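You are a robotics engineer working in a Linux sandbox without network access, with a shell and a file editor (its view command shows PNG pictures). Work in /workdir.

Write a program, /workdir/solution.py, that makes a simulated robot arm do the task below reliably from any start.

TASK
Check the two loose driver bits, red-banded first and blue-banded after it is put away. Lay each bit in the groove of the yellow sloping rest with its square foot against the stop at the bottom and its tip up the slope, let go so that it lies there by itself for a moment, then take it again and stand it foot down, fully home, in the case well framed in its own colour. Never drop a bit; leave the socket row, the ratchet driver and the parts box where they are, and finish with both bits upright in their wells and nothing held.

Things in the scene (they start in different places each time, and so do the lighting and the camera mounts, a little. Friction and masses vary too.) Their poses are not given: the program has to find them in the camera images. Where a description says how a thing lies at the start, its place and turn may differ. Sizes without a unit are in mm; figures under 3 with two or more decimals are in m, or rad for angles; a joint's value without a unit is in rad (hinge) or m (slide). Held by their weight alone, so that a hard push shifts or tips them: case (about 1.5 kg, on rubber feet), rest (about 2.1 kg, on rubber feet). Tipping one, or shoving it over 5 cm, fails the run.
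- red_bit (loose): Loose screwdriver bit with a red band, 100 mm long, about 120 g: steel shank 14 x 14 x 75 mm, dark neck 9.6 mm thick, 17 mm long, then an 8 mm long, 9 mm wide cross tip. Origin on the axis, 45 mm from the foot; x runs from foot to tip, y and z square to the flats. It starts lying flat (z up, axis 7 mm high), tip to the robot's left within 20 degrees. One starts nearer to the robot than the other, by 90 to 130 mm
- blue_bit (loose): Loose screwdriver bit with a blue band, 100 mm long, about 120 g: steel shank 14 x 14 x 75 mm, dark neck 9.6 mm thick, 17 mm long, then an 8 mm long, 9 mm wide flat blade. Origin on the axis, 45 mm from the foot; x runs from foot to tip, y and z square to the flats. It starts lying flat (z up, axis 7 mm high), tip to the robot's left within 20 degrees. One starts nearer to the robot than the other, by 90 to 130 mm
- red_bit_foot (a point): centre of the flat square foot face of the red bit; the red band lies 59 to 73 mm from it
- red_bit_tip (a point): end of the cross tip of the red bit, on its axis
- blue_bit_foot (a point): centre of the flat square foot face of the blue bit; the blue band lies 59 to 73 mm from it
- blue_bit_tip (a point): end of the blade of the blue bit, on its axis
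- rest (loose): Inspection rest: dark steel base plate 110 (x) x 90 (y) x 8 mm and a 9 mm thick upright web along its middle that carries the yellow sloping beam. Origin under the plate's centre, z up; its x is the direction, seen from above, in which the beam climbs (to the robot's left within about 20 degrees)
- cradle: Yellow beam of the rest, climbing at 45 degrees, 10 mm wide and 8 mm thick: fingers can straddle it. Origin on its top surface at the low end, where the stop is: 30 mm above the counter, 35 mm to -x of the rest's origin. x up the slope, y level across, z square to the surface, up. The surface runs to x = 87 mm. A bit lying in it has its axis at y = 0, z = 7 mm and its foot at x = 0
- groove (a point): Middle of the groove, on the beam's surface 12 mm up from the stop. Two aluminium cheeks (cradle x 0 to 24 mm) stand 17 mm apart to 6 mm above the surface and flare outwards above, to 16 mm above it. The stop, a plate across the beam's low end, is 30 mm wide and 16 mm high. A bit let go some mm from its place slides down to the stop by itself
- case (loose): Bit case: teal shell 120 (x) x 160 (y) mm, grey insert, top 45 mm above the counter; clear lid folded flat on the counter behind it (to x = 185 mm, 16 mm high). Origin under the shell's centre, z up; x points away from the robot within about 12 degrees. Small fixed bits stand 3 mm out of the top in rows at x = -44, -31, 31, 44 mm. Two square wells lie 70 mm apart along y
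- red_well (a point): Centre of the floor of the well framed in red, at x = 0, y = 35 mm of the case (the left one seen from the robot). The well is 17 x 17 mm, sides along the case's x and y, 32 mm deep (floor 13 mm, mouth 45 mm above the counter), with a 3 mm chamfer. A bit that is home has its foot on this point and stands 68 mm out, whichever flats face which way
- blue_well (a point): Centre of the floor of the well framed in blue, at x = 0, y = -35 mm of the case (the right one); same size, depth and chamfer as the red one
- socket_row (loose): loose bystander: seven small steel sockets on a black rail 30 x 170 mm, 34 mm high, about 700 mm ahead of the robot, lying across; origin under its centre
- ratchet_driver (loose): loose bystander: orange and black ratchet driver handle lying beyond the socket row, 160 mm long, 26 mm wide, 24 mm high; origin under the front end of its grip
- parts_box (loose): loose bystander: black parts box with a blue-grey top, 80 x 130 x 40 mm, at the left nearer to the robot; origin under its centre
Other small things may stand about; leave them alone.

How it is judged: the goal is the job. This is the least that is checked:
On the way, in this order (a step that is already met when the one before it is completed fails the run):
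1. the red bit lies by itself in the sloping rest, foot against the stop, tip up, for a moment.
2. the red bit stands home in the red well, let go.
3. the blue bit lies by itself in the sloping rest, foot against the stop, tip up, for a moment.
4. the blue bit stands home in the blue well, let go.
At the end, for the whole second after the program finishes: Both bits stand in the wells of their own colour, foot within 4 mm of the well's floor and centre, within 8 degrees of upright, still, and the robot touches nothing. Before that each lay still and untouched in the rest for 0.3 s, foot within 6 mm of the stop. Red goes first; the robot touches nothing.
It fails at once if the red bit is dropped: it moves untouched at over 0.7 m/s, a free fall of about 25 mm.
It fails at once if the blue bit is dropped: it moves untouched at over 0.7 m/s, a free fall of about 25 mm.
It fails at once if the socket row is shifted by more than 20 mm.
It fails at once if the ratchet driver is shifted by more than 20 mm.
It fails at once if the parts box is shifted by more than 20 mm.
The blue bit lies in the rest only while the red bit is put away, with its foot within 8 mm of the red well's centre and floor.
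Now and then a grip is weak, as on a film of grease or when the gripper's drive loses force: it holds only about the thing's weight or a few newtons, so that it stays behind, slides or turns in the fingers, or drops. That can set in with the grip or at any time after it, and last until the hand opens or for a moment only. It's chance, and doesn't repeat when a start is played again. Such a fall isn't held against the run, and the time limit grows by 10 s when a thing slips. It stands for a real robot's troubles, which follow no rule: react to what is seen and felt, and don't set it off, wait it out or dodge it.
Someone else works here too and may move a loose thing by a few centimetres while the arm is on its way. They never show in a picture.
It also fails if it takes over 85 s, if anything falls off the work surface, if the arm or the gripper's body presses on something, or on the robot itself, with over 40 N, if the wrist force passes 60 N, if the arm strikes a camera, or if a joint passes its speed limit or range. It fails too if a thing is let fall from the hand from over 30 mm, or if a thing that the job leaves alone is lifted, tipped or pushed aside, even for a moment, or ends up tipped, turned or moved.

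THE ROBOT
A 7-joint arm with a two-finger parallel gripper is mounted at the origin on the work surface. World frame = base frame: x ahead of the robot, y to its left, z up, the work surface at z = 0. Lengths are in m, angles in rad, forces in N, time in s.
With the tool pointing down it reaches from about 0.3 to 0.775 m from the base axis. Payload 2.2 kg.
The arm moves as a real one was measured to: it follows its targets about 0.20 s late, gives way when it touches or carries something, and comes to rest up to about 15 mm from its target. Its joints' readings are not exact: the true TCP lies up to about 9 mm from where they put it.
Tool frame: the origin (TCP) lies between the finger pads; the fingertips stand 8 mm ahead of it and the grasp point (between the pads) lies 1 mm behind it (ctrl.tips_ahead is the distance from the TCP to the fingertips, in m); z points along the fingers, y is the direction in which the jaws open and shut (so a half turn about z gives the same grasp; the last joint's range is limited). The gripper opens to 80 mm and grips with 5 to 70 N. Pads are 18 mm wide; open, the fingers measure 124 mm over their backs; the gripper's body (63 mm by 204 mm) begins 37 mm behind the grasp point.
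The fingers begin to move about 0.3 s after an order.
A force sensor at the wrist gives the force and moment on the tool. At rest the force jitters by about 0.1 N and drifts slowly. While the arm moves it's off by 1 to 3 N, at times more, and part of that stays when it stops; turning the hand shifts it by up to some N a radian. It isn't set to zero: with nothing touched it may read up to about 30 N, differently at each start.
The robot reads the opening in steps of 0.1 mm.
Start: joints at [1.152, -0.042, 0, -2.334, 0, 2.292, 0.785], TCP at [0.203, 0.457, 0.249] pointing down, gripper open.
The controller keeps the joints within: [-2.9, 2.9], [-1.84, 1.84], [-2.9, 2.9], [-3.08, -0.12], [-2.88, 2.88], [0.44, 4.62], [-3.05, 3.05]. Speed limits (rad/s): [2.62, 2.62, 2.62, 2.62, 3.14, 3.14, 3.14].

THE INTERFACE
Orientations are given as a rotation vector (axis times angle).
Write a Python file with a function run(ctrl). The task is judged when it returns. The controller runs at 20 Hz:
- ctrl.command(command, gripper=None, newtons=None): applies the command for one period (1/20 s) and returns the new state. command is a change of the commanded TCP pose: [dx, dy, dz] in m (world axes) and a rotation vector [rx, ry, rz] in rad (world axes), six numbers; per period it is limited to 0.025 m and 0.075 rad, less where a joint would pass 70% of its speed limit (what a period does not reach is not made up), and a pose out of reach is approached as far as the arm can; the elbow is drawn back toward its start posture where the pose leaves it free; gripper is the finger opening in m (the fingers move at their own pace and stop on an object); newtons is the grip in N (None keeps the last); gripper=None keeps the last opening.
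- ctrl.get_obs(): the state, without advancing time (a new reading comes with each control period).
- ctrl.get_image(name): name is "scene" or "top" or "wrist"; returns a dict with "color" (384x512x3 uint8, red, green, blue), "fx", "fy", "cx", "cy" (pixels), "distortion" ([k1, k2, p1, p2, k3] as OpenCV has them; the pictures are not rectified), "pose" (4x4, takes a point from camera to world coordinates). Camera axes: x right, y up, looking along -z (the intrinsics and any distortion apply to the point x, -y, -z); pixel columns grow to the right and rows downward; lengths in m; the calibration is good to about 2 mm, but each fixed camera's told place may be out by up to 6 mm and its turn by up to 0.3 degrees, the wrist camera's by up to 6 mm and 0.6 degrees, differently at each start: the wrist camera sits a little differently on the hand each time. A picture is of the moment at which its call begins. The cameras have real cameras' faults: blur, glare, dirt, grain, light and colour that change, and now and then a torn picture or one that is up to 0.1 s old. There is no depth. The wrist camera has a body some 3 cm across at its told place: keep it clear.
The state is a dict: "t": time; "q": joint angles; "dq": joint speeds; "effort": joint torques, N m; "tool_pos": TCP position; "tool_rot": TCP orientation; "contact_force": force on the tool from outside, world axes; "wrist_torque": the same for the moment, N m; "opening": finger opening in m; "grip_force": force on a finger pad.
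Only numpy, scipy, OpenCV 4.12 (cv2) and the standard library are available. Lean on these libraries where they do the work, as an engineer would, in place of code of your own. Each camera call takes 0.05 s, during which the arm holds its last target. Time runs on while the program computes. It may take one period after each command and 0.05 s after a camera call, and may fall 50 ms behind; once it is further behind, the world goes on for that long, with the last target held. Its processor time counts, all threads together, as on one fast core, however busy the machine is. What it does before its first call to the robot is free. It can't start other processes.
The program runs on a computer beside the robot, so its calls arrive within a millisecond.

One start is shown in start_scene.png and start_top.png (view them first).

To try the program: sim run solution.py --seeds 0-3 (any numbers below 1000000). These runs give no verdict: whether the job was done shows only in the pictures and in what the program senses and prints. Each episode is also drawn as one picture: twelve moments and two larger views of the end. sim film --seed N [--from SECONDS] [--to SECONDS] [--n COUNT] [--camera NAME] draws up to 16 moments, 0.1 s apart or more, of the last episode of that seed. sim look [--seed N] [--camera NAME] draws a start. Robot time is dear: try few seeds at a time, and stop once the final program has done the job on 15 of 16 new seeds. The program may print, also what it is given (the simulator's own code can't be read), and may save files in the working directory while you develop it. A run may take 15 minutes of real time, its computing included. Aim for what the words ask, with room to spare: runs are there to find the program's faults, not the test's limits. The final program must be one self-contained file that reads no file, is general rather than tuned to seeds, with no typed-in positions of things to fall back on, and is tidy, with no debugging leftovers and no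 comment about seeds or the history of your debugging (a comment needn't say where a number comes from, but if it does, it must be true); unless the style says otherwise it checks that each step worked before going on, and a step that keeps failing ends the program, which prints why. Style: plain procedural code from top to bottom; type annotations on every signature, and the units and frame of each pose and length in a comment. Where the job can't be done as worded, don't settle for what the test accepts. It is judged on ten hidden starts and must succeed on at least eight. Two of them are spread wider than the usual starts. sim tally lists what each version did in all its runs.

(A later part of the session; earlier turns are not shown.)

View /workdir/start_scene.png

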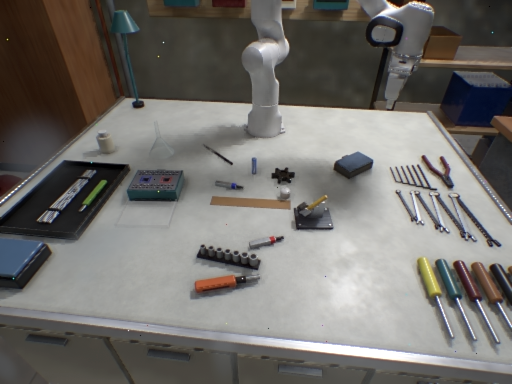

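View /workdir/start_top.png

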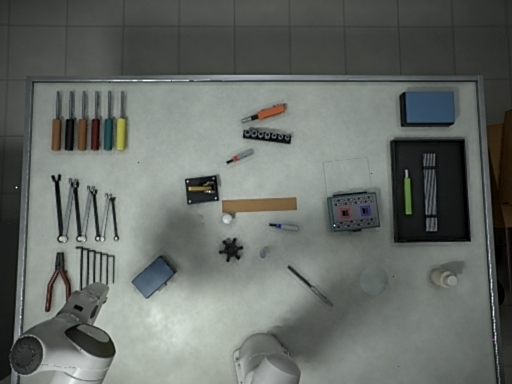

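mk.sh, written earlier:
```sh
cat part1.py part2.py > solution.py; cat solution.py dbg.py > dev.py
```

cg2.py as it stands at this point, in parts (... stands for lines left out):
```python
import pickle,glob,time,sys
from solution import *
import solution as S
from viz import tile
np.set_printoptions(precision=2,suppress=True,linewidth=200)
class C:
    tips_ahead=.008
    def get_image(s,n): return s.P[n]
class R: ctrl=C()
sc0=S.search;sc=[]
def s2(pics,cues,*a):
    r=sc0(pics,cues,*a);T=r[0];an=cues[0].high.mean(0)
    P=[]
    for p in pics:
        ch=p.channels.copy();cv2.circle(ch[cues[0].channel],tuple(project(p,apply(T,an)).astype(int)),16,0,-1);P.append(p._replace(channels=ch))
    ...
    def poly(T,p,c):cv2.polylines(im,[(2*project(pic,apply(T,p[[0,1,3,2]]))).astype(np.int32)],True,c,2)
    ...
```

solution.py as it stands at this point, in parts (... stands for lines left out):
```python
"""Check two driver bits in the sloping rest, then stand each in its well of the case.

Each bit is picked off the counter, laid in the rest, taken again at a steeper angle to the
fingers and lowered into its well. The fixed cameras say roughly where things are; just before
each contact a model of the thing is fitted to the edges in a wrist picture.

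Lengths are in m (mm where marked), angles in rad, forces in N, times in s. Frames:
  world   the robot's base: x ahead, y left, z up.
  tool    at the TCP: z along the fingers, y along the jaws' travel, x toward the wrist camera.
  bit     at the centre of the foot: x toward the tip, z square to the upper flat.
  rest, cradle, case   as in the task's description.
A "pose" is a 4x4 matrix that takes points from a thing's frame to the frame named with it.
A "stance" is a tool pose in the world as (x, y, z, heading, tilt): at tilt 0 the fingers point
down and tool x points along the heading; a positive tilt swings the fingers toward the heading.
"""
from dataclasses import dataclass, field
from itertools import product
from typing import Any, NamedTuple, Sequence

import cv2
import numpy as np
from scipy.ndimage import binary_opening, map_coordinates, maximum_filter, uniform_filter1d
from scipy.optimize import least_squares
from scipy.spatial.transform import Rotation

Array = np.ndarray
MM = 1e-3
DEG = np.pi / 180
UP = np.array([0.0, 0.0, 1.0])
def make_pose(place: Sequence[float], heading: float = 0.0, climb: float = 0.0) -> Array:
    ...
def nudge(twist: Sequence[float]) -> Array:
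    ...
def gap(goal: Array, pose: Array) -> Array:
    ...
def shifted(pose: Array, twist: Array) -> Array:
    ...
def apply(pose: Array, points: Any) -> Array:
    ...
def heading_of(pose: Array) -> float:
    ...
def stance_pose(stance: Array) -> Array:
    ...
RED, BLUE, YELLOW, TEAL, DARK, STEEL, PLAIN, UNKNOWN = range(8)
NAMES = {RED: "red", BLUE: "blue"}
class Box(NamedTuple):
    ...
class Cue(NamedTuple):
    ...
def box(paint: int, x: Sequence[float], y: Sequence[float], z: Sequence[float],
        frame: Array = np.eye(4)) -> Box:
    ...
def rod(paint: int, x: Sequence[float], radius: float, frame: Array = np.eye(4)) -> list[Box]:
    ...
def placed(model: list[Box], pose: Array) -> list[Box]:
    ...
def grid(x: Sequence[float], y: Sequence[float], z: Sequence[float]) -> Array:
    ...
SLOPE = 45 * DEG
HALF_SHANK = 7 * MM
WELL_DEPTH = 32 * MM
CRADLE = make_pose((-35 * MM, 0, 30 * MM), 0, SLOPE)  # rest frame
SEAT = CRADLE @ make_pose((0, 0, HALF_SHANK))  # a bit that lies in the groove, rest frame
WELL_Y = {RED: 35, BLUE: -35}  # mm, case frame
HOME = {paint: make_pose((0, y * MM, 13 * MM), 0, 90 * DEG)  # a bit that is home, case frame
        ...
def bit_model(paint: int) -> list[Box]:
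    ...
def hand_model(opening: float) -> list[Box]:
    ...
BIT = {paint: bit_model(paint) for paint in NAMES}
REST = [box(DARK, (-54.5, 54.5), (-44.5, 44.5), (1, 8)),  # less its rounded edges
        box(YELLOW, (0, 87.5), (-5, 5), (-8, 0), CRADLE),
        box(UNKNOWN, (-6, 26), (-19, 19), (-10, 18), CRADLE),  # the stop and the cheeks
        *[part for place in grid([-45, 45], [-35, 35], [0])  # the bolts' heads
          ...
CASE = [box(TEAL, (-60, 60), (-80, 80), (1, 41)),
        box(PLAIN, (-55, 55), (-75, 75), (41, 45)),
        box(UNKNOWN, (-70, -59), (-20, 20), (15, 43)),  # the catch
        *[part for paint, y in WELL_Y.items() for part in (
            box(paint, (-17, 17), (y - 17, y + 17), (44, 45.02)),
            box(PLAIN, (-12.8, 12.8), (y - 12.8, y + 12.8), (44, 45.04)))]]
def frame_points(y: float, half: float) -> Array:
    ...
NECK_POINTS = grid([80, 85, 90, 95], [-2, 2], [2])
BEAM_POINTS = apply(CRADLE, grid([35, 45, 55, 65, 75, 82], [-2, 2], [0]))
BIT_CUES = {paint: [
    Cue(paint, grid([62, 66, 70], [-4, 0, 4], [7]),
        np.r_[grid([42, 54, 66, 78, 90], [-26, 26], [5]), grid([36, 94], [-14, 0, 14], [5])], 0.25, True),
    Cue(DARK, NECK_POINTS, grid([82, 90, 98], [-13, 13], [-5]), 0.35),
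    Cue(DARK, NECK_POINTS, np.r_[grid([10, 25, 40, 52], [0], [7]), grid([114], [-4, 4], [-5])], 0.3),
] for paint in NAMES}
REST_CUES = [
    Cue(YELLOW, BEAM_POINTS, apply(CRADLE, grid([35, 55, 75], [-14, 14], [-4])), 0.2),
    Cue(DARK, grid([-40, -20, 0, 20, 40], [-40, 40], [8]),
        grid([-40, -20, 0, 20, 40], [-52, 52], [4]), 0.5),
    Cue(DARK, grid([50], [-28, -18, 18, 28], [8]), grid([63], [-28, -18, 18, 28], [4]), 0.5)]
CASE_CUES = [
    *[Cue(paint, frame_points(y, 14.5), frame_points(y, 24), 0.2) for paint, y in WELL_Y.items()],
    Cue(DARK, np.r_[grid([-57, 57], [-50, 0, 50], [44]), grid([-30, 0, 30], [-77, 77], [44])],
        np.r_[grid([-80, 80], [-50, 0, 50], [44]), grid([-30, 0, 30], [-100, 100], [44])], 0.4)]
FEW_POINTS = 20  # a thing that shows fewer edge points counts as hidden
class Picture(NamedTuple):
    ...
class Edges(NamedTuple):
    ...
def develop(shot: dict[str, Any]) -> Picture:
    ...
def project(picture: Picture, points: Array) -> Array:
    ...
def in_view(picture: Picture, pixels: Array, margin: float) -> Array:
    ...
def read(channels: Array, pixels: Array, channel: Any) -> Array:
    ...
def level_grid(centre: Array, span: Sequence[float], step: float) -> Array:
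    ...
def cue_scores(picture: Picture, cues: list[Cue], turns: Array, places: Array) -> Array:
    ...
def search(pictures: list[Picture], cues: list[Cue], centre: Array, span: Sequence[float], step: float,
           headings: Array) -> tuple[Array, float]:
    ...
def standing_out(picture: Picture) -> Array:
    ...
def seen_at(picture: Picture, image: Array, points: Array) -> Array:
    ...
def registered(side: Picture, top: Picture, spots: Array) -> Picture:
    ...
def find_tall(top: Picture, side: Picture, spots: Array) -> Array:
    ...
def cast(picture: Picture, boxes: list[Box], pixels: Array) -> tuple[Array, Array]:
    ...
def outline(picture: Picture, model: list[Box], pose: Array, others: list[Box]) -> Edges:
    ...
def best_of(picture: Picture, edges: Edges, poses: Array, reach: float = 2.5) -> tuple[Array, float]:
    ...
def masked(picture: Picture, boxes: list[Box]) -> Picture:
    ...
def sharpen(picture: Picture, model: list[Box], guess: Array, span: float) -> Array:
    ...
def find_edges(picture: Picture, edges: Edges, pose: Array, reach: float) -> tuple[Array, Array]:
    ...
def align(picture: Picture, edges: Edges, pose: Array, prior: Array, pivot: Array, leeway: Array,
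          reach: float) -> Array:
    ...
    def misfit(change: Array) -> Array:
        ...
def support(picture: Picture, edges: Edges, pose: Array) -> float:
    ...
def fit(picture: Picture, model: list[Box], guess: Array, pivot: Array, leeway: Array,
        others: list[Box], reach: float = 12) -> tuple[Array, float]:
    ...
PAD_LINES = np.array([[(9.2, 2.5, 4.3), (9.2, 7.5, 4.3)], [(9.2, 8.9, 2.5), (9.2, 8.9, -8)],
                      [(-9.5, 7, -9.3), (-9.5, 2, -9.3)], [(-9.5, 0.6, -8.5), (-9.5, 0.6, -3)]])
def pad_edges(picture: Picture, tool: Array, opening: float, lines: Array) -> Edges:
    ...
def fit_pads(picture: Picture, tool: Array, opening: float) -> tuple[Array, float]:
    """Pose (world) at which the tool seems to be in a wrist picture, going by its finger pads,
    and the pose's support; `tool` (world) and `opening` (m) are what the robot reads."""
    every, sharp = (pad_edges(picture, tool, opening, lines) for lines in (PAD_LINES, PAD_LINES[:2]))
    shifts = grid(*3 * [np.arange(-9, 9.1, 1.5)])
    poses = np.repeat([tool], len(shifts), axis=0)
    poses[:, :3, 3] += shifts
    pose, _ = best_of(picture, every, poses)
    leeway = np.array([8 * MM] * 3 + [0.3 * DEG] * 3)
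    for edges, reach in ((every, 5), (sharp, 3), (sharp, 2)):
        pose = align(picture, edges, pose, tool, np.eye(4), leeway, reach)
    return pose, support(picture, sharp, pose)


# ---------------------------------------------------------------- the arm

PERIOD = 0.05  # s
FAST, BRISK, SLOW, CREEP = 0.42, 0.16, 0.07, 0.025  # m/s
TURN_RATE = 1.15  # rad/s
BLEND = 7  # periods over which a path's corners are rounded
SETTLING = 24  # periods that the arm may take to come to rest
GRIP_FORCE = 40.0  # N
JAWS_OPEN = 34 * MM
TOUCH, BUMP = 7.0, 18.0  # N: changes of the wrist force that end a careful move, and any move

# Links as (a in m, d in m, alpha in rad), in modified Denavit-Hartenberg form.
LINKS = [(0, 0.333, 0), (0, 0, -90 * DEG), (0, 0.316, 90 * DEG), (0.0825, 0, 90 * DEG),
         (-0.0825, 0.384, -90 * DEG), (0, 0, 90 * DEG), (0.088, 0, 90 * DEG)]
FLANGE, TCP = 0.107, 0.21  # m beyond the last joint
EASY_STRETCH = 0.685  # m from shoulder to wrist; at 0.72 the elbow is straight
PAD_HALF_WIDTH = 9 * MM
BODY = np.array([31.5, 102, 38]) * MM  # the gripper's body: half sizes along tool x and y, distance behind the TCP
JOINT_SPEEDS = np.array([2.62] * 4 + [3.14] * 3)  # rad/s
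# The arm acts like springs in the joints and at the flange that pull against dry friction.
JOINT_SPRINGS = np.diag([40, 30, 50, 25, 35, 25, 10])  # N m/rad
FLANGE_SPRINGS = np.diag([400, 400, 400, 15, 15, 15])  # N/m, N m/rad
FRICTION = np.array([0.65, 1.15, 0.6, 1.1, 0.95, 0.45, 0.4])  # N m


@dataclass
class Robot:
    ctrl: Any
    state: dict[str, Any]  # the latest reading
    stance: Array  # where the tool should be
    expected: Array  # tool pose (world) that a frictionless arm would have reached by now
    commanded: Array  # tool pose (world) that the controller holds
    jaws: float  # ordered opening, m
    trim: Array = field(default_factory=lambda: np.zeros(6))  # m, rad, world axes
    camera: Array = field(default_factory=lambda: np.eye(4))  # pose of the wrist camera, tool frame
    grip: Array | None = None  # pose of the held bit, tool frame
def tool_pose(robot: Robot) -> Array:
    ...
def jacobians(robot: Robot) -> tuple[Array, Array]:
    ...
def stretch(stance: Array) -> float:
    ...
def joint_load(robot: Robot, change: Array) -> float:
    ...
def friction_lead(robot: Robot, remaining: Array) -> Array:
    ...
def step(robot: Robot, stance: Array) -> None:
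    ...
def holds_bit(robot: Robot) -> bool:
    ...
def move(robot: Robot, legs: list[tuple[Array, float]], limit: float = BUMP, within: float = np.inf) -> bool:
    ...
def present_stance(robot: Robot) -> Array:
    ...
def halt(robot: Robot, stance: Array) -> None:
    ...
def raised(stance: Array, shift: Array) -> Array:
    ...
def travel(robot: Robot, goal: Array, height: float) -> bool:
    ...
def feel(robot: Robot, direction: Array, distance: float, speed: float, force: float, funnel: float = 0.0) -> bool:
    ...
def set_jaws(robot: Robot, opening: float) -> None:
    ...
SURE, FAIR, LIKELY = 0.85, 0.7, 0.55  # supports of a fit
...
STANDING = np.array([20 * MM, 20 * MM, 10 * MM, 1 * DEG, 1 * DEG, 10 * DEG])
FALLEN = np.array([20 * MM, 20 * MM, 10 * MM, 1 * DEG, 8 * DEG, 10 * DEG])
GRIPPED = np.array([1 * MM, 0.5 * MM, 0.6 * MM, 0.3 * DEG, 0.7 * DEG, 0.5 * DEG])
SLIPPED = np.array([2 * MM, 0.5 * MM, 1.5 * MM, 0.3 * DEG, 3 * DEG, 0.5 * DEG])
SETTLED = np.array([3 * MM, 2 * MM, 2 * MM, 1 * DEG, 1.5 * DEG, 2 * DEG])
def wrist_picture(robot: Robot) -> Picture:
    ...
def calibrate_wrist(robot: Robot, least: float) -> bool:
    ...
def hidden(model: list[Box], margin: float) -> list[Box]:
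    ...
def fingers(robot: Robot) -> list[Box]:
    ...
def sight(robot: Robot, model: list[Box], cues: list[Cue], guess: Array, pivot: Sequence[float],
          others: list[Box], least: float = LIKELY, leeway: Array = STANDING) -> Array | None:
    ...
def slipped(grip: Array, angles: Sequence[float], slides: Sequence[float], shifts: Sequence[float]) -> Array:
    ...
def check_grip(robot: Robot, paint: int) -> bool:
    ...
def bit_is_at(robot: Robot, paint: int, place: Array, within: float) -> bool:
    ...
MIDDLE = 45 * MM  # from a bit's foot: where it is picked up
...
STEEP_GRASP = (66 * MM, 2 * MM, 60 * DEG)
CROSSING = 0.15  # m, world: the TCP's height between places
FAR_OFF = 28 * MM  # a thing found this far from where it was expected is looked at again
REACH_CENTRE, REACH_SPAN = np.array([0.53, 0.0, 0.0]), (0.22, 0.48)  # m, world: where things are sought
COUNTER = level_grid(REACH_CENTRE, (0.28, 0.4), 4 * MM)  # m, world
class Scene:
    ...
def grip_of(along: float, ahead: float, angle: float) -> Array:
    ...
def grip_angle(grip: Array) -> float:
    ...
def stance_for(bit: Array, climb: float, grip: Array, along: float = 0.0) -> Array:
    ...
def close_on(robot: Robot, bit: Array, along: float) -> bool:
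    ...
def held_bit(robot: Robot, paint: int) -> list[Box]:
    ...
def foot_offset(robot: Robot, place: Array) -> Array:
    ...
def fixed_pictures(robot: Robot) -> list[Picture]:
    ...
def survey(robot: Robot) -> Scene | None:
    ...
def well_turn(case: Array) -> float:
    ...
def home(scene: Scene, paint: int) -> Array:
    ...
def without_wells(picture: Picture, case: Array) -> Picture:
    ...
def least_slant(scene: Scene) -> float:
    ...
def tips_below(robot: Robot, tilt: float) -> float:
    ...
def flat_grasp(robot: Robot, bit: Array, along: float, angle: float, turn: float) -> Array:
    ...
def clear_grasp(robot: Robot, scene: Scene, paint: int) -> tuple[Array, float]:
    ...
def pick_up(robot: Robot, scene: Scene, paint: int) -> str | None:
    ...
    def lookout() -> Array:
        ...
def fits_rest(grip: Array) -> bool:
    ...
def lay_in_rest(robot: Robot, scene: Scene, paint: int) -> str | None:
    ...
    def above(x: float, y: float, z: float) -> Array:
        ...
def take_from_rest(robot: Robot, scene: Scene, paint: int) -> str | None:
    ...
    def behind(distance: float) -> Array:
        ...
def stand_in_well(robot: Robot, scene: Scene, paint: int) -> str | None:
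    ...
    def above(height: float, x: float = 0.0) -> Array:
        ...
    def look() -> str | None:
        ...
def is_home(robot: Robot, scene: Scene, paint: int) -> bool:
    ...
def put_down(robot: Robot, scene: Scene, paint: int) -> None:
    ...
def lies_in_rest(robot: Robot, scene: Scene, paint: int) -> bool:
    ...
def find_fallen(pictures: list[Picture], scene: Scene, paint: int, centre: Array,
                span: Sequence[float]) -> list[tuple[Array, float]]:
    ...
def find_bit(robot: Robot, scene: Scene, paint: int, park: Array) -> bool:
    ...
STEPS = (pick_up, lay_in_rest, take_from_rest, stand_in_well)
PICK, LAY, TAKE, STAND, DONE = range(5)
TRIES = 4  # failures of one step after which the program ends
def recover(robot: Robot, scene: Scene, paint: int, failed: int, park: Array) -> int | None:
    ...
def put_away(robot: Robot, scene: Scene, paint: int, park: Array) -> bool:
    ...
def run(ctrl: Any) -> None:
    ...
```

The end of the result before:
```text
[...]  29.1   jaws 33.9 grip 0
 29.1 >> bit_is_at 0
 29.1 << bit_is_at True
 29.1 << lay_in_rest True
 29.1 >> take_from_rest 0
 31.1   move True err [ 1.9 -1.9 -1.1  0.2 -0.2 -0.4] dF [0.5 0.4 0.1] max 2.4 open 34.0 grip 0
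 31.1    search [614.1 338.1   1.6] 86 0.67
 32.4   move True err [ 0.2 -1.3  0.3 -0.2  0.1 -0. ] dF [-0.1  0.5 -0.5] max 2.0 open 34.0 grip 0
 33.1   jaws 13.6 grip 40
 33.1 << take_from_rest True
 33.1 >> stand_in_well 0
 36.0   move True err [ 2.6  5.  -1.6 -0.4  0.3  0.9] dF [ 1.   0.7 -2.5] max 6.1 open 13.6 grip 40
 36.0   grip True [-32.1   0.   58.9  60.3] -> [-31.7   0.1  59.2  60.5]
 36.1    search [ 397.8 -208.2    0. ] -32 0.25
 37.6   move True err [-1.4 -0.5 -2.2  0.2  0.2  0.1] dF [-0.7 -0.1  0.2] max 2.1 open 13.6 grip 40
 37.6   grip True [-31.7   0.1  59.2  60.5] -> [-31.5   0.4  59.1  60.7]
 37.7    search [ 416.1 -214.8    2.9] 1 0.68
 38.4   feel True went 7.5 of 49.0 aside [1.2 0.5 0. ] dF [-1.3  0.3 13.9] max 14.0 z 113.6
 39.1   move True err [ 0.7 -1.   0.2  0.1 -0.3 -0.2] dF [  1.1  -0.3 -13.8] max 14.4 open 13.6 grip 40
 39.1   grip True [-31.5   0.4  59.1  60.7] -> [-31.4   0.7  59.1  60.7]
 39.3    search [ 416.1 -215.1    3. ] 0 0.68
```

```bash
cd /workdir && sed -n '/^# -.* looking/,$p' part2.py; awk 'length>120{print FILENAME": "FNR": "length}' part1.py part2.py; python3 -m pyflakes solution.py 2>&1 | head
```

```text
# ---------------------------------------------------------------- looking

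SURE, FAIR, LIKELY = 0.85, 0.7, 0.55  # supports of a fit
# Leeways of a fit: m along, then rad about, x, y and z of the pivot.
STANDING = np.array([20 * MM, 20 * MM, 10 * MM, 1 * DEG, 1 * DEG, 10 * DEG])
FALLEN = np.array([20 * MM, 20 * MM, 10 * MM, 1 * DEG, 8 * DEG, 10 * DEG])
GRIPPED = np.array([1 * MM, 0.5 * MM, 0.6 * MM, 0.3 * DEG, 0.7 * DEG, 0.5 * DEG])
SLIPPED = np.array([2 * MM, 0.5 * MM, 1.5 * MM, 0.3 * DEG, 3 * DEG, 0.5 * DEG])
SETTLED = np.array([3 * MM, 2 * MM, 2 * MM, 1 * DEG, 1.5 * DEG, 2 * DEG])


def wrist_picture(robot: Robot) -> Picture:
    """A wrist picture with the camera's calibrated pose; `robot.state` is of the same moment."""
    robot.state = robot.ctrl.get_obs()
    return develop(robot.ctrl.get_image("wrist"))._replace(pose=tool_pose(robot) @ robot.camera)


def calibrate_wrist(robot: Robot, least: float) -> bool:
    """Find the wrist camera's pose on the hand from the open fingers; False if the fit does not
    have the `least` support."""
    for _ in range(2):
        robot.state = robot.ctrl.get_obs()
        picture = develop(robot.ctrl.get_image("wrist"))
        seen, quality = fit_pads(picture, tool_pose(robot), robot.state["opening"])
        if quality >= least:
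            robot.camera = np.linalg.inv(seen) @ picture.pose
            return True
    return False


def hidden(model: list[Box], margin: float) -> list[Box]:
    """A model's boxes, grown by `margin` (m), as things that only hide what is behind them."""
    return [part._replace(half=part.half + margin, paint=UNKNOWN) for part in model]


def fingers(robot: Robot) -> list[Box]:
    """The room (world) that the fingers take."""
    return placed(hand_model(robot.state["opening"]), tool_pose(robot))


def sight(robot: Robot, model: list[Box], cues: list[Cue], guess: Array, pivot: Sequence[float],
          others: list[Box], least: float = LIKELY, leeway: Array = STANDING) -> Array | None:
    """Pose (world) of a thing that stands some cm from `guess` (world), by the wrist camera;
    None if no fit has the `least` support.

    The pose is made best at `pivot` (m, the thing's frame); `others` (world) hide parts of it.
    """
    headings = heading_of(guess) + np.arange(-60, 61, 10) * DEG
    best, quality = guess, 0.0
    for _ in range(3):
        picture = wrist_picture(robot)
        cover = others + fingers(robot)
        visible = masked(picture, cover)
        by_colour, _ = search([picture], cues, guess[:3, 3], (0.07, 0.07), 2 * MM, headings)
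        for centre, span in ((guess, 50 * MM), (by_colour, 10 * MM), (None, 10 * MM)):
            if centre is None:  # once more round the best so far
                centre = make_pose((*best[:2, 3], guess[2, 3]), heading_of(best))
            pose, score = fit(picture, model, sharpen(visible, model, centre, span), make_pose(pivot), leeway, cover, 8)
            if score > quality:
                best, quality = pose, score
            if quality >= SURE:
                return best
        if quality >= FAIR:
            break
    return best if quality >= least else None


def slipped(grip: Array, angles: Sequence[float], slides: Sequence[float], shifts: Sequence[float]) -> Array:
    """Poses (tool frame) of a bit held at `grip` after it has turned about the jaws' axis by each
    of the angles (degrees) and moved along and across itself by each slide and shift (mm)."""
    moves = np.repeat([np.eye(4)], len(slides) * len(shifts), axis=0)
    moves[:, :3, 3] = grid(slides, [0], shifts)
    return np.concatenate([nudge([0, 0, 0, 0, angle * DEG, 0]) @ grip @ moves for angle in angles])


def check_grip(robot: Robot, paint: int) -> bool:
    """Measure how the bit sits in the fingers; False if it is not seen there."""
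    # In a steep grip the dark neck is seen against the dark pads, and shows no edges.
    steep = grip_angle(robot.grip) > 35 * DEG
    model = [part._replace(paint=UNKNOWN) if steep and part.paint == DARK else part for part in BIT[paint]]
    near, far = np.arange(-5, 6), np.arange(-30, 31, 1.5)
    for turns, slides in (([0], near), (np.arange(-90, 91, 9), far), (np.arange(-90, 91, 9), far)):
        picture = wrist_picture(robot)
        tool, cover = tool_pose(robot), fingers(robot)
        options = []
        for grip in slipped(robot.grip, turns, [0], [0]):
            edges = outline(picture, model, tool @ grip, cover)
            if np.sum(edges.paints == paint) >= FEW_POINTS / 2:
                options.append(best_of(picture, edges, tool @ slipped(grip, near[1:-1:2] * 1.1, slides, [-1.5, 0, 1.5])))
        options.sort(key=lambda option: -option[1])
        # A bit that has not turned in the fingers gets the benefit of the doubt.
        starts = [(tool @ robot.grip, GRIPPED, 0.1)] + [(pose, SLIPPED, 0.0) for pose, _ in options[:4]]
        edges = outline(picture, model, tool @ robot.grip, cover)
        if not steep and len(edges.points) >= FEW_POINTS:
            starts.append((best_of(picture, edges, tool @ slipped(robot.grip, [0], near, [0]))[0], GRIPPED, 0.1))
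        fits = []
        for start, leeway, bonus in starts:
            pivot = make_pose(((np.linalg.inv(start) @ tool)[0, 3], 0, 0))
            pose, quality = fit(picture, model, start, pivot, leeway, cover, 6)
            fits.append((quality + bonus, pose))
        quality, pose = max(fits, key=lambda result: result[0])
        if quality >= (LIKELY if len(turns) > 1 else FAIR):
            robot.grip = np.linalg.inv(tool) @ pose
            return True
    return False


def bit_is_at(robot: Robot, paint: int, place: Array, within: float) -> bool:
    """Whether the wrist camera sees the bit, let go, with its band `within` (m) of where it is
    at the pose `place` (world)."""
    band = (66 * MM, 0, 0)
    for _ in range(3):
        picture = wrist_picture(robot)
        pose, _ = fit(picture, BIT[paint], place, make_pose(band), SETTLED, fingers(robot))
        edges = outline(picture, BIT[paint], pose, fingers(robot))
        band_edges = Edges(*(values[edges.paints == paint] for values in edges))
        if (support(picture, band_edges, pose) >= LIKELY
                and np.linalg.norm(apply(pose, band) - apply(place, band)) < within):
            return True
    return False


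# ---------------------------------------------------------------- the steps

MIDDLE = 45 * MM  # from a bit's foot: where it is picked up
# The grasp in the rest: m from the foot, m from the TCP ahead to the axis, rad from tool x toward the wrist.
STEEP_GRASP = (66 * MM, 2 * MM, 60 * DEG)
CROSSING = 0.15  # m, world: the TCP's height between places
FAR_OFF = 28 * MM  # a thing found this far from where it was expected is looked at again
REACH_CENTRE, REACH_SPAN = np.array([0.53, 0.0, 0.0]), (0.22, 0.48)  # m, world: where things are sought
COUNTER = level_grid(REACH_CENTRE, (0.28, 0.4), 4 * MM)  # m, world


@dataclass
class Scene:
    rest: Array  # pose, world
    case: Array  # pose, world
    bits: dict[int, Array]  # poses (world) of the bits as they last lay flat
    tall: Array  # points (m, world) on the counter where something tall stands
    well_turn: float  # the hand's heading at the wells, rad from the case's x
    fallen: bool = False  # whether the present bit may be leaning on something
    blocked: list[float] = field(default_factory=list)  # headings (rad, world) at which picking it up failed


def grip_of(along: float, ahead: float, angle: float) -> Array:
    """Pose (tool frame) of a bit whose axis, `along` (m) from the foot, lies `ahead` (m) of the
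    TCP, and whose tip is turned by `angle` (rad) from tool x toward the wrist."""
    return (make_pose((0, 0, ahead)) @ np.diag([1.0, -1.0, -1.0, 1.0])
            @ make_pose((0, 0, 0), 0, angle) @ make_pose((-along, 0, 0)))


def grip_angle(grip: Array) -> float:
    """Angle (rad) from tool x toward the wrist of a bit whose pose in the tool frame is `grip`."""
    return float(np.arctan2(-grip[2, 0], grip[0, 0]))


def stance_for(bit: Array, climb: float, grip: Array, along: float = 0.0) -> Array:
    """Stance that puts a bit held at `grip` (tool frame) at the pose `bit` (world), climbing at
    `climb` (rad); the two agree exactly on the axis, `along` (m) from the foot."""
    # The last joint's range is centred on a heading 45 degrees left of the bearing from the base.
    middle = np.arctan2(bit[1, 3], bit[0, 3]) + 45 * DEG
    turn = np.clip((heading_of(bit) - middle + np.pi) % (2 * np.pi) - np.pi, -165 * DEG, 165 * DEG)
    stance = np.array([0, 0, 0, middle + turn, climb - grip_angle(grip)])
    return raised(stance, apply(bit, (along, 0, 0)) - apply(stance_pose(stance) @ grip, (along, 0, 0)))


def close_on(robot: Robot, bit: Array, along: float) -> bool:
    """Close the jaws on a bit that lies at `bit` (world), about `along` (m) from its foot."""
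    set_jaws(robot, 0.0)
    seen = np.linalg.inv(tool_pose(robot)) @ bit
    x, _, z = apply(seen, (along, 0, 0))
    robot.grip = make_pose((x, 0, 0)) @ grip_of(along, z, grip_angle(seen))
    return holds_bit(robot)


def held_bit(robot: Robot, paint: int) -> list[Box]:
    """The room (world) that the held bit takes."""
    return placed(hidden(BIT[paint], 1.5 * MM), tool_pose(robot) @ robot.grip)


def foot_offset(robot: Robot, place: Array) -> Array:
    """Where the held bit's foot is (m) in the frame of a bit at `place` (world)."""
    return (np.linalg.inv(place) @ tool_pose(robot) @ robot.grip)[:3, 3]


def fixed_pictures(robot: Robot) -> list[Picture]:
    """A picture of the top camera and one of the scene camera, brought into agreement."""
    top, side = (develop(robot.ctrl.get_image(name)) for name in ("top", "scene"))
    return [top, registered(side, top, COUNTER)]


def survey(robot: Robot) -> Scene | None:
    """Find the rest, the case and the bits, roughly, with the fixed cameras; None if one is not seen."""
    around = np.arange(-40, 41, 10) * DEG
    for _ in range(4):
        pictures = fixed_pictures(robot)
        rest, rest_score = search(pictures, REST_CUES, REACH_CENTRE, REACH_SPAN, 4 * MM, 90 * DEG + around)
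        case, case_score = search(pictures, CASE_CUES, REACH_CENTRE, REACH_SPAN, 4 * MM, around)
        tall = find_tall(*pictures, COUNTER)
        pictures = [without_wells(picture, case) for picture in pictures]
        (red, red_score), (blue, blue_score) = (
            search(pictures, BIT_CUES[paint], REACH_CENTRE + HALF_SHANK * UP, REACH_SPAN, 4 * MM,
                   np.arange(0, 181, 15) * DEG) for paint in (RED, BLUE))
        for bit in (red, blue):  # a bit and a mark on the counter beside it can add up to something tall
            tall = tall[np.linalg.norm(tall - apply(bit, (MIDDLE, 0, 0)), axis=1) > 55 * MM]
        if min(rest_score, case_score, red_score, blue_score) > 0.3:
            return Scene(rest, case, {RED: red, BLUE: blue}, tall, well_turn(case))
    return None


def well_turn(case: Array) -> float:
    """The hand's heading at the wells (rad from the x of `case`, a world pose): to the left as at
    the rest, where the wrist is well bent, or straight ahead if the arm must stretch for that."""
    left = case @ HOME[BLUE] @ nudge([0, 0, 0, 90 * DEG, 0, 0])
    return 90 * DEG if stretch(stance_for(left, 90 * DEG, grip_of(*STEEP_GRASP))) < EASY_STRETCH - 0.03 else 0.0


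def home(scene: Scene, paint: int) -> Array:
    """Pose (world) of a bit that the hand has stood in its well."""
    return scene.case @ HOME[paint] @ nudge([0, 0, 0, scene.well_turn, 0, 0])


def without_wells(picture: Picture, case: Array) -> Picture:
    """The picture without the colour of the wells' frames; `case` is the case's pose (world)."""
    channels = picture.channels.copy()
    for paint, y in WELL_Y.items():
        corners = project(picture, apply(case, grid([-26, 26], [y - 26, y + 26], [45])[[0, 1, 3, 2]]))
        cv2.fillConvexPoly(channels[paint], corners.astype(np.int32), 0)
    return picture._replace(channels=channels)


def least_slant(scene: Scene) -> float:
    """Least grip angle (rad) of the first grasp with which the arm reaches the groove at ease."""
    for angle in np.arange(0, 26, 5) * DEG:
        if stretch(stance_for(scene.rest @ SEAT, SLOPE, grip_of(MIDDLE, 0, angle))) < EASY_STRETCH:
            break
    return float(angle)


def tips_below(robot: Robot, tilt: float) -> float:
    """How far (m) the fingertips' lowest edge is below the TCP at this tilt (rad)."""
    return robot.ctrl.tips_ahead * np.cos(tilt) + PAD_HALF_WIDTH * abs(np.sin(tilt))


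def flat_grasp(robot: Robot, bit: Array, along: float, angle: float, turn: float) -> Array:
    """Stance for taking a bit that lies at `bit` (world), `along` (m) from its foot, at this grip
    angle (rad) and with the hand turned by `turn` (rad); the closing jaws then turn the bit."""
    height = tips_below(robot, angle) + 2.5 * MM - HALF_SHANK
    aligned = make_pose(apply(bit, (along, 0, 0)), heading_of(bit) + turn)
    return stance_for(aligned, 0, grip_of(0, height / np.cos(angle), angle))


def clear_grasp(robot: Robot, scene: Scene, paint: int) -> tuple[Array, float]:
    """The plainest grasp that keeps the gripper's body off tall things: its stance, and its
    distance (m) from the bit's foot."""
    known = [apply(scene.rest @ CRADLE, grid(np.arange(30, 88, 4), [-5, 5], [0])),
             apply(scene.case, grid(np.arange(-50, 51, 20), np.arange(-70, 71, 20), [0]))]
    if paint == BLUE:
        known.append(apply(home(scene, RED), grid([0], [-7, 0, 7], [-7, 0, 7])))
    tops = np.concatenate([scene.tall, *known]) * (1, 1, 0) + 65 * MM * UP
    slant, options = least_slant(scene), []
    for along, turn in product((MIDDLE, 40 * MM, 53 * MM), np.arange(-32, 33, 8) * DEG):
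        stance = flat_grasp(robot, scene.bits[paint], along, slant, turn)
        x, y, z = apply(np.linalg.inv(stance_pose(stance)), tops).T
        depths = np.min([BODY[0] - abs(x), BODY[1] - abs(y), -BODY[2] - z], axis=0) + 12 * MM
        cost = np.linalg.norm(depths.clip(0)) / (12 * MM) + abs(turn) + abs(along - MIDDLE) / (30 * MM)
        cost += 3 * sum(abs(stance[3] - heading) < 20 * DEG for heading in scene.blocked)
        options.append((cost, stance, along))
    return min(options, key=lambda option: option[0])[1:]


def pick_up(robot: Robot, scene: Scene, paint: int) -> str | None:
    """Take a bit that lies flat. Like the other steps, returns what went wrong, if anything."""
    def lookout() -> Array:
        """Stance over the bit."""
        return raised(flat_grasp(robot, scene.bits[paint], MIDDLE, least_slant(scene), 0), 65 * MM * UP)

    if not travel(robot, lookout(), CROSSING):
        return "the hand met something on its way to the bit"
    for _ in range(3):
        bit = sight(robot, BIT[paint], BIT_CUES[paint], scene.bits[paint], (MIDDLE, 0, 0), [], LIKELY,
                    FALLEN if scene.fallen else STANDING)
        if bit is None:
            return "the bit is not where it was expected"
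        scene.bits[paint] = bit
        change = lookout() - robot.stance
        if np.linalg.norm(change[:2]) < FAR_OFF and abs(change[3]) < 20 * DEG:
            break
        move(robot, [(lookout(), BRISK)])
    grasp, along = clear_grasp(robot, scene, paint)
    axis, tips = apply(bit, (along, 0, 0)), tips_below(robot, grasp[4])
    ray = axis - (tool_pose(robot) @ robot.camera)[:3, 3]
    near = raised(grasp, max(3 * MM, tips + 9 * MM - grasp[2]) * UP)
    robot.jaws = JAWS_OPEN + 2 * PAD_HALF_WIDTH * abs(np.tan(grasp[3] - heading_of(bit)))
    if not move(robot, [(raised(near, 42 * MM * UP), BRISK), (raised(near, 20 * MM * UP), BRISK),
                        (near, 0.7 * SLOW)], TOUCH):
        scene.blocked.append(grasp[3])
        return "the hand met something above the bit"
    # Touching the counter tells the bit's distance from the camera better than the picture does.
    if feel(robot, -UP, 18 * MM, 0.018, 2.5):
        axis += ray / ray[2] * (robot.state["tool_pos"][2] - tips + HALF_SHANK - axis[2])
        robot.stance = raised(robot.stance, 2 * MM * UP)
    aligned = make_pose(axis, grasp[3]) @ make_pose((-along, 0, 0))
    return None if close_on(robot, aligned, along) else "the jaws did not close on the bit"


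def fits_rest(grip: Array) -> bool:
    """Whether a bit held at `grip` (tool frame) can be laid in the groove without the hand
    touching the rest."""
    return 36 * MM < np.linalg.inv(grip)[0, 3] < 85 * MM and -15 * DEG < grip_angle(grip) < 70 * DEG


def lay_in_rest(robot: Robot, scene: Scene, paint: int) -> str | None:
    """Lower the held bit onto the beam, slide it down to the stop and let go."""
    def above(x: float, y: float, z: float) -> Array:
        """Stance that has the bit this far (mm, cradle axes) from its place in the groove."""
        return stance_for(scene.rest @ SEAT @ make_pose((x * MM, y * MM, z * MM)), SLOPE, robot.grip, 25 * MM)

    # The lookouts are to one side, so that the bit does not hide the beam.
    lookouts = [(10, 33, 52), (10, 30, 56), (0, -15, 75), (10, 33, 52)]
    if not travel(robot, above(*lookouts[0]), CROSSING):
        return "the way to the rest was cut short"
    for index, lookout in enumerate(lookouts):
        if index and not move(robot, [(above(*lookout), BRISK)]):
            return "the way over the rest was cut short"
        if not check_grip(robot, paint) or not fits_rest(robot.grip):
            return "the bit has slipped too far in the fingers"
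        rest = sight(robot, REST, REST_CUES, scene.rest, (0, 0, 40 * MM), held_bit(robot, paint),
                     FAIR if index < 2 else LIKELY)
        if rest is not None:
            scene.rest = rest
            change = above(*lookout) - robot.stance
            if np.linalg.norm(change[:3]) < FAR_OFF and abs(change[3:]).max() < 12 * DEG:
                break
    else:
        return "the rest is not where it was expected"
    if not move(robot, [(above(13, 0, 34), BRISK), (above(12, 0, 14), SLOW)], TOUCH, 2 * MM):
        return "the bit did not get down to the groove"
    uphill, _, normal = (scene.rest @ SEAT)[:3, :3].T
    if not feel(robot, -normal, 24 * MM, CREEP, 4.0, 10 * MM) or foot_offset(robot, scene.rest @ SEAT)[2] > 5.5 * MM:
        return "the bit did not come to lie on the beam"
    move(robot, [(raised(robot.stance, 1 * MM * normal), SLOW)])
    at_stop = feel(robot, -uphill, 18 * MM, CREEP, 3.0) and foot_offset(robot, scene.rest @ SEAT)[0] < 6 * MM
    if not holds_bit(robot):
        return "the bit slipped out over the groove"
    laid = tool_pose(robot) @ robot.grip if at_stop else scene.rest @ SEAT
    set_jaws(robot, JAWS_OPEN)
    return None if bit_is_at(robot, paint, laid, 6 * MM) else "the bit is not seen lying against the stop"


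def take_from_rest(robot: Robot, scene: Scene, paint: int) -> str | None:
    """Stand back from the bit in the groove, then take it with the fingers reaching down along it."""
    grip, along = grip_of(*STEEP_GRASP), STEEP_GRASP[0]

    def behind(distance: float) -> Array:
        """Stance this far (m) back along the fingers from the grasp."""
        grasp = stance_for(scene.rest @ SEAT, SLOPE, grip, along)
        return raised(grasp, -distance * stance_pose(grasp)[:3, 2])

    clear = raised(robot.stance, 20 * MM * (scene.rest @ SEAT)[:3, 2])
    if not move(robot, [(clear, BRISK), (behind(45 * MM), FAST)]):
        return "the hand met something over the rest"
    for _ in range(3):
        rest = sight(robot, REST + placed(hidden(BIT[paint], 1 * MM), SEAT), REST_CUES, scene.rest, (0, 0, 60 * MM), [])
        if rest is None:
            return "the rest is not where it was expected"
        scene.rest = rest
        if np.linalg.norm(behind(45 * MM)[:3] - robot.stance[:3]) < FAR_OFF / 2:
            break
        move(robot, [(behind(45 * MM), BRISK)])
    if not move(robot, [(behind(38 * MM), SLOW), (behind(0), SLOW)], TOUCH, 1.5 * MM):
        return "the hand met something at the groove"
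    if not close_on(robot, rest @ SEAT, along) or robot.state["opening"] < 12 * MM:
        set_jaws(robot, JAWS_OPEN)
        return "the jaws did not close on the bit's shank"
    return None


def stand_in_well(robot: Robot, scene: Scene, paint: int) -> str | None:
    """Lower the held bit to the floor of its well, let go and draw back."""
    def above(height: float, x: float = 0.0) -> Array:
        """Stance that has the foot this high (m) over the well's mouth and at this x (m, case frame)."""
        shift = x * scene.case[:3, 0] + (WELL_DEPTH + height) * UP
        return raised(stance_for(home(scene, paint), 90 * DEG, robot.grip), shift)

    def look() -> str | None:
        """Measure the grip and the case."""
        if not check_grip(robot, paint) and not holds_bit(robot):
            return "the bit slipped out over the case"
        model = CASE + (placed(hidden(BIT[RED], 3 * MM), HOME[RED]) if paint == BLUE else [])
        case = sight(robot, model, CASE_CUES, scene.case, (0, WELL_Y[paint] * MM, 45 * MM), held_bit(robot, paint))
        if case is None:
            return "the case is not where it was expected"
        scene.case = case
        return None

    # The first look is from in front of the case, where the foot shows against the counter.
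    if not travel(robot, above(35 * MM, -85 * MM), CROSSING + (0.06 if paint == BLUE else 0.01)):
        return "the way to the case was cut short"
    if trouble := look():
        return trouble
    if not move(robot, [(above(26 * MM), BRISK), (above(9 * MM), SLOW)], TOUCH):
        return "the bit did not get over its well"
    for x in (0.0, 0.0, 0.0, 2.5 * MM, -2.5 * MM):
        # Play in the joints swallows part of a small correction, so it is looked at again.
        for _ in range(3):
            if trouble := look():
                return trouble
            miss = gap(stance_pose(above(7 * MM, x)), tool_pose(robot))
            if np.linalg.norm(miss[:2]) < 1.5 * MM and np.linalg.norm(miss[3:]) < 2 * DEG:
                break
            if not move(robot, [(above(7 * MM, x), CREEP)], TOUCH, 1.5 * MM):
                return "the bit did not get over its well"
        touched = feel(robot, -UP, WELL_DEPTH + 17 * MM, 1.3 * CREEP, 6.0, 28 * MM)
        if not holds_bit(robot):
            return "the bit slipped out over its well"
        if not touched:  # the hand may have slid down a bit that stands on the rim
            check_grip(robot, paint)
        height = foot_offset(robot, home(scene, paint))[0]
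        if height < 8 * MM:
            break
        move(robot, [(raised(robot.stance, (7 * MM + WELL_DEPTH - height) * UP), SLOW)])
    else:
        return "the bit does not go into its well"
    set_jaws(robot, JAWS_OPEN)
    return None if is_home(robot, scene, paint) else "the bit does not stand home"


def is_home(robot: Robot, scene: Scene, paint: int) -> bool:
    """Draw the open hand back to where it sees the side of a bit in its well, and look for one."""
    view = stance_for(home(scene, paint) @ make_pose((55 * MM, 0, 55 * MM)), 90 * DEG, grip_of(*STEEP_GRASP))
    clear = raised(robot.stance, -30 * MM * stance_pose(robot.stance)[:3, 2])
    move(robot, [(clear, BRISK), (view, BRISK)])
    return bit_is_at(robot, paint, home(scene, paint), 5 * MM)


# ---------------------------------------------------------------- when a step fails

def put_down(robot: Robot, scene: Scene, paint: int) -> None:
    """Lay the held bit back where it was taken from, as level as the hand allows."""
    angle = grip_angle(robot.grip)
    climb = angle + np.clip(-angle, -35 * DEG, 35 * DEG)
    travel(robot, raised(stance_for(scene.bits[paint], climb, robot.grip), 25 * MM * UP), CROSSING)
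    feel(robot, -UP, 35 * MM, 1.3 * CREEP, 4.0)


def lies_in_rest(robot: Robot, scene: Scene, paint: int) -> bool:
    """Look from above whether the bit lies in the groove."""
    view = stance_for(scene.rest @ SEAT, SLOPE, grip_of(MIDDLE, 0, 30 * DEG))
    move(robot, [(raised(view, 60 * MM * UP), BRISK)])
    rest = sight(robot, REST + placed(hidden(BIT[paint], 1 * MM), SEAT), REST_CUES, scene.rest, (0, 0, 60 * MM), [])
    if rest is not None:
        scene.rest = rest
    return bit_is_at(robot, paint, scene.rest @ SEAT, 5 * MM)


def find_fallen(pictures: list[Picture], scene: Scene, paint: int, centre: Array,
                span: Sequence[float]) -> list[tuple[Array, float]]:
    """The likeliest poses (world) and their scores of a bit that lies on the counter, within
    `span` (m in x and y) of `centre` (m, world), or on the case."""
    pictures = [without_wells(picture, scene.case) for picture in pictures]
    headings = np.arange(0, 360, 10) * DEG
    low = search(pictures, BIT_CUES[paint], np.r_[centre[:2], HALF_SHANK], span, 3 * MM, headings)
    high = search(pictures, BIT_CUES[paint], apply(scene.case, (0, 0, 54 * MM)), (0.02, 0.04), 3 * MM, headings)
    on_case = [np.all(abs(apply(np.linalg.inv(scene.case) @ pose, (MIDDLE, 0, 0))[:2]) < (60 * MM, 80 * MM))
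               for pose, _ in (low, high)]
    return [low] * (not on_case[0]) + [high] * bool(on_case[1])


def find_bit(robot: Robot, scene: Scene, paint: int, park: Array) -> bool:
    """Find a lost bit, from high above where it was lost or else with the fixed cameras, for
    which the arm goes to the stance `park`."""
    scene.fallen = True
    centre = robot.state["tool_pos"] * min(1, 0.65 / np.linalg.norm(robot.state["tool_pos"][:2]))
    move(robot, [(raised(robot.stance, 35 * MM * UP), BRISK), (np.r_[centre[:2], 0.29, robot.stance[3], 12 * DEG], FAST)])
    for _ in range(2):
        picture = wrist_picture(robot)
        for found, _ in find_fallen([picture], scene, paint, centre, (0.22, 0.22)):
            start = sharpen(picture, BIT[paint], found, 5 * MM)
            pose, quality = fit(picture, BIT[paint], start, make_pose((MIDDLE, 0, 0)), FALLEN, fingers(robot), 5)
            if quality > FAIR:
                scene.bits[paint] = make_pose(pose[:3, 3], heading_of(pose))
                return True
    travel(robot, park, park[2])
    options = find_fallen(fixed_pictures(robot), scene, paint, REACH_CENTRE, REACH_SPAN)
    if options:
        scene.bits[paint] = max(options, key=lambda option: option[1])[0]
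    return bool(options)


# ---------------------------------------------------------------- the job

STEPS = (pick_up, lay_in_rest, take_from_rest, stand_in_well)
PICK, LAY, TAKE, STAND, DONE = range(5)
TRIES = 4  # failures of one step after which the program ends


def recover(robot: Robot, scene: Scene, paint: int, failed: int, park: Array) -> int | None:
    """Get from a failed step to where some step can begin, and return that step; None if the
    bit is lost for good. `park` is a stance that leaves the fixed cameras a clear view."""
    if robot.grip is not None and holds_bit(robot):
        if failed == STAND or (failed == LAY and fits_rest(robot.grip)):
            return failed
        put_down(robot, scene, paint)
    set_jaws(robot, JAWS_OPEN)
    move(robot, [(raised(robot.stance, max(0, 0.13 - robot.stance[2]) * UP), BRISK)])
    to_rest, to_case = (np.linalg.norm(robot.state["tool_pos"][:2] - pose[:2, 3]) for pose in (scene.rest, scene.case))
    if failed != PICK and to_rest < 0.13 and lies_in_rest(robot, scene, paint):
        return TAKE
    if failed == STAND and to_case < 0.07 and is_home(robot, scene, paint):
        return DONE
    return PICK if find_bit(robot, scene, paint, park) else None


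def put_away(robot: Robot, scene: Scene, paint: int, park: Array) -> bool:
    """Check one bit and stand it in its well; says why if that cannot be done."""
    scene.fallen, scene.blocked = False, []
    stage, failures = PICK, [0] * len(STEPS)
    while stage != DONE:
        trouble = STEPS[stage](robot, scene, paint)
        if trouble is None:
            stage += 1
            continue
        print(f"{NAMES[paint]} bit: {trouble}")
        failures[stage] += 1
        if failures[stage] == TRIES:
            print(f"Giving up: the same step has failed {TRIES} times.")
            return False
        stage = recover(robot, scene, paint, stage, park)
        if stage is None:
            print("Giving up: the bit is nowhere to be seen.")
            return False
    return True


def run(ctrl: Any) -> None:
    """Do the job, red bit first."""
    state = ctrl.get_obs()
    tool = nudge(np.r_[state["tool_pos"], state["tool_rot"]])
    park = np.r_[tool[:3, 3], np.arctan2(tool[1, 0], tool[0, 0]), 0]
    robot = Robot(ctrl, state, park, tool, tool, state["opening"])
    # If something dark lies behind the fingers, a turn of the hand gives them another background.
    for turn, least in ((0, SURE), (30, FAIR), (60, FAIR), (90, LIKELY)):
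        if turn:
            move(robot, [(park + (0, 0, 0, turn * DEG, 0), FAST)])
        if calibrate_wrist(robot, least):
            break
    else:
        print("Giving up: the wrist camera does not see the fingers clearly.")
        return
    robot.jaws = JAWS_OPEN
    scene = survey(robot)
    if scene is None:
        print("Giving up: the fixed cameras do not see the rest, the case and both bits.")
        return
    for paint in (RED, BLUE):
        if not put_away(robot, scene, paint, park):
            return
    print("Both bits have been checked and stand in their wells.")
part2.py: 288: 121
part2.py: 674: 122
```

```bash
cd /workdir && python3 - <<'E'
s=open('part1.py').read()
s=s.replace("from itertools import product\n","from itertools import product\nfrom operator import itemgetter\n")
s=s.replace('''fingers and lowered into its well. The fixed cameras say roughly where things are; just before
each contact a model of the thing is fitted to the edges in a wrist picture.
''','''fingers and lowered into its well. The fixed cameras say roughly where things are and what
stands in the way; just before each contact a model of the thing is fitted to the edges in a
wrist picture, and the last few mm are done by feel. A fit's "support" (0 to 1) is the share of
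the model's outline that lies on an edge.
''')
open('part1.py','w').write(s)
s=open('part2.py').read()
def rep(a,b):
    global s
    assert a in s,a
    s=s.replace(a,b)
rep('''    trim: Array = field(default_factory=lambda: np.zeros(6))  # m, rad, world axes
    camera: Array = field(default_factory=lambda: np.eye(4))  # pose of the wrist camera, tool frame
''','''    trim: Array  # learnt offset of the command: m, rad, world axes
    camera: Array  # pose of the wrist camera, tool frame
''')
rep('Robot(ctrl, state, park, tool, tool, state["opening"])','Robot(ctrl, state, park, tool, tool, state["opening"], np.zeros(6), np.eye(4))')
rep('''        for centre, span in ((guess, 50 * MM), (by_colour, 10 * MM), (None, 10 * MM)):
            if centre is None:  # once more round the best so far
                centre = make_pose((*best[:2, 3], guess[2, 3]), heading_of(best))
            pose, score = fit(picture, model, sharpen(visible, model, centre, span), make_pose(pivot), leeway, cover, 8)
''','''        for index, span in enumerate((50 * MM, 10 * MM, 10 * MM)):
            best_so_far = make_pose((*best[:2, 3], guess[2, 3]), heading_of(best))
            start = sharpen(visible, model, (guess, by_colour, best_so_far)[index], span)
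            pose, score = fit(picture, model, start, make_pose(pivot), leeway, cover, 8)
''')
rep('''                options.append(best_of(picture, edges, tool @ slipped(grip, near[1:-1:2] * 1.1, slides, [-1.5, 0, 1.5])))
        options.sort(key=lambda option: -option[1])
''','''                poses = tool @ slipped(grip, np.linspace(-4.4, 4.4, 5), slides, [-1.5, 0, 1.5])
                options.append(best_of(picture, edges, poses))
        options.sort(key=itemgetter(1), reverse=True)
''')
rep("np.arange(-30, 31, 1.5)\n","np.arange(-30, 31, 1.5)  # slides, mm\n")
rep("key=lambda result: result[0]","key=itemgetter(0)");rep("key=lambda option: option[0]","key=itemgetter(0)");rep("key=lambda option: option[1]","key=itemgetter(1)")
rep("    band = (66 * MM, 0, 0)\n","    band = (66 * MM, 0, 0)  # bit frame\n")
a=s.index("def clear_grasp(");b=s.index("def pick_up(")
s=s[:a]+'''def obstacles(scene: Scene, paint: int) -> Array:
    """Points (m, world) on top of the things that the hand could meet over a bit that lies flat."""
    tops = [scene.tall + 65 * MM * UP, apply(scene.rest @ CRADLE, grid(np.arange(0, 88, 4), [-5, 5], [8])),
            apply(scene.case, grid(np.arange(-60, 61, 20), np.arange(-80, 81, 20), [48]))]
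    if paint == BLUE:
        tops.append(apply(home(scene, RED), grid([100], [-7, 0, 7], [-7, 0, 7])))
    return np.concatenate(tops)


def clear_grasp(robot: Robot, scene: Scene, paint: int) -> tuple[Array, float]:
    """The plainest grasp that keeps the gripper's body and the camera off the obstacles: its
    stance, and its distance (m) from the bit's foot."""
    tops, slant, margin, options = obstacles(scene, paint), least_slant(scene), 12 * MM, []
    for along, turn in product((MIDDLE, 40 * MM, 53 * MM), np.arange(-32, 33, 8) * DEG):
        stance = flat_grasp(robot, scene.bits[paint], along, slant, turn)
        x, y, z = apply(np.linalg.inv(stance_pose(stance)), tops).T
        in_body = np.min([BODY[0] - abs(x), BODY[1] - abs(y), -BODY[2] - z], axis=0)
        to_camera = (stance_pose(stance) @ robot.camera)[:3, 3] - tops
        in_camera = CAMERA_RADIUS - np.linalg.norm(to_camera.clip((-np.inf, -np.inf, 0)), axis=1)
        cost = np.linalg.norm((np.maximum(in_body, in_camera) / margin + 1).clip(0))
        cost += abs(turn) + abs(along - MIDDLE) / (30 * MM)
        cost += 3 * sum(abs(stance[3] - heading) < 20 * DEG for heading in scene.blocked)
        options.append((cost, stance, along))
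    return min(options, key=itemgetter(0))[1:]


'''+s[b:]
rep("PAD_HALF_WIDTH = 9 * MM\n","PAD_HALF_WIDTH, CAMERA_RADIUS = 9 * MM, 15 * MM\nREADING_ERROR = 9 * MM  # how far the TCP may be from where the joints put it\n")
rep("max(3 * MM, tips + 9 * MM - grasp[2])","max(3 * MM, tips + READING_ERROR - grasp[2])")
rep("feel(robot, -UP, 18 * MM, 0.018, 2.5)","feel(robot, -UP, 2 * READING_ERROR, 0.7 * CREEP, 2.5)")
rep("CROSSING + (0.06 if paint == BLUE else 0.01)","CROSSING + (60 if paint == BLUE else 30) * MM")
rep("        # Play in the joints swallows part of a small correction, so it is looked at again.\n","        # The arm may not carry out a small correction in full, so each is looked at again.\n")
rep('''    move(robot, [(raised(robot.stance, 35 * MM * UP), BRISK), (np.r_[centre[:2], 0.29, robot.stance[3], 12 * DEG], FAST)])
''','''    lookout = np.r_[centre[:2], 290 * MM, robot.stance[3], 12 * DEG]
    move(robot, [(raised(robot.stance, 35 * MM * UP), BRISK), (lookout, FAST)])
''')
rep("    # The lookouts are to one side, so","    # The lookouts (mm, cradle axes) are to one side, so")
rep('''    move(robot, [(raised(robot.stance, max(0, 0.13 - robot.stance[2]) * UP), BRISK)])''','''    move(robot, [(raised(robot.stance, max(0, 130 * MM - robot.stance[2]) * UP), BRISK)])''')
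rep("to_rest < 0.13","to_rest < 130 * MM");rep("to_case < 0.07","to_case < 70 * MM")
rep('''# ---------------------------------------------------------------- the steps

MIDDLE''','''# ---------------------------------------------------------------- the scene and the grasps

MIDDLE''')
rep('''def pick_up(robot''','''# ---------------------------------------------------------------- the steps

def pick_up(robot''')
open('part2.py','w').write(s)
E
sh mk.sh; awk 'length>120{print FILENAME": "FNR": "length}' solution.py; grep -n lambda solution.py; sed -i 's/^class R: ctrl=C()/class R: ctrl=C();camera=make_pose((.08,-.016,-.085))/' cg2.py;  OMP_NUM_THREADS=1 python3 cg2.py | grep -o "^[0-9]*\|\[[-0-9]*, [-0-9]*\]" | paste -sd' '; python3 - <<'E'
import ast
t=ast.parse(open('/workdir/solution.py').read());src=open('/workdir/solution.py').read()
import re
for n in ast.walk(t):
    if isinstance(n,ast.FunctionDef):
        if n.returns is None or any(a.annotation is None for a in n.args.args):print('unannotated',n.name)
        if not ast.get_docstring(n):print('nodoc',n.name)
names=[n.id for n in ast.walk(t) if isinstance(n,ast.Name) and isinstance(n.ctx,ast.Store)]+[n.name for n in ast.walk(t) if isinstance(n,(ast.FunctionDef,ast.alias))]
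loads={n.id for n in ast.walk(t) if isinstance(n,ast.Name) and isinstance(n.ctx,ast.Load)}
print(set(names)-loads, len(src.splitlines()))
E
```

```text
1 [0, 0] 2 [-32, 0] 3 [32, 0] 4 [24, 32] 5 [0, 0] 6 [0, 0] 7 [0, 0] 8 [32, 0] 9 [0, 0] 10 [0, 0] 11 [-32, -8] 12 [16, 0] 13 [0, 8] 14 [16, 0] 15 [0, 0] 16 [0, 0] 17 [0, 0] 18 [0, 0] 19 [0, 0] 20 [0, 0] 21 [0, 0] 22 [0, 0] 23 [0, 0] 24 [0, 0] 25 [8, 0] 26 [0, 0] 27 [0, 24] 28 [0, 0] 29 [0, 0] 30 [0, 0] 31 [0, 0] 32 [0, 0] 33 [0, 0] 34 [0, 0] 35 [0, 32] 36 [0, 16] 37 [0, 0] 38 [0, 0] 39 [0, 0] 40 [0, 0] 41 [0, 0] 42 [0, 0] 43 [0, 0] 44 [24, 32] 45 [32, 0] 46 [0, 0] 47 [0, 0] 48 [0, 0] 49 [0, 0] 50 [0, 0] 51 [0, 16] 52 [0, 0] 53 [0, 0] 54 [0, 0] 55 [0, 0] 56 [0, 0] 57 [0, 0] 58 [0, 0] 59 [-32, 0] 60 [0, 0]
nodoc misfit
{'fallen', '_', 'strict', 'jaws', 'commanded', 'camera', 'contrast', 'bits', 'run', 'expected', 'blocked', 'numpy'} 1292
```

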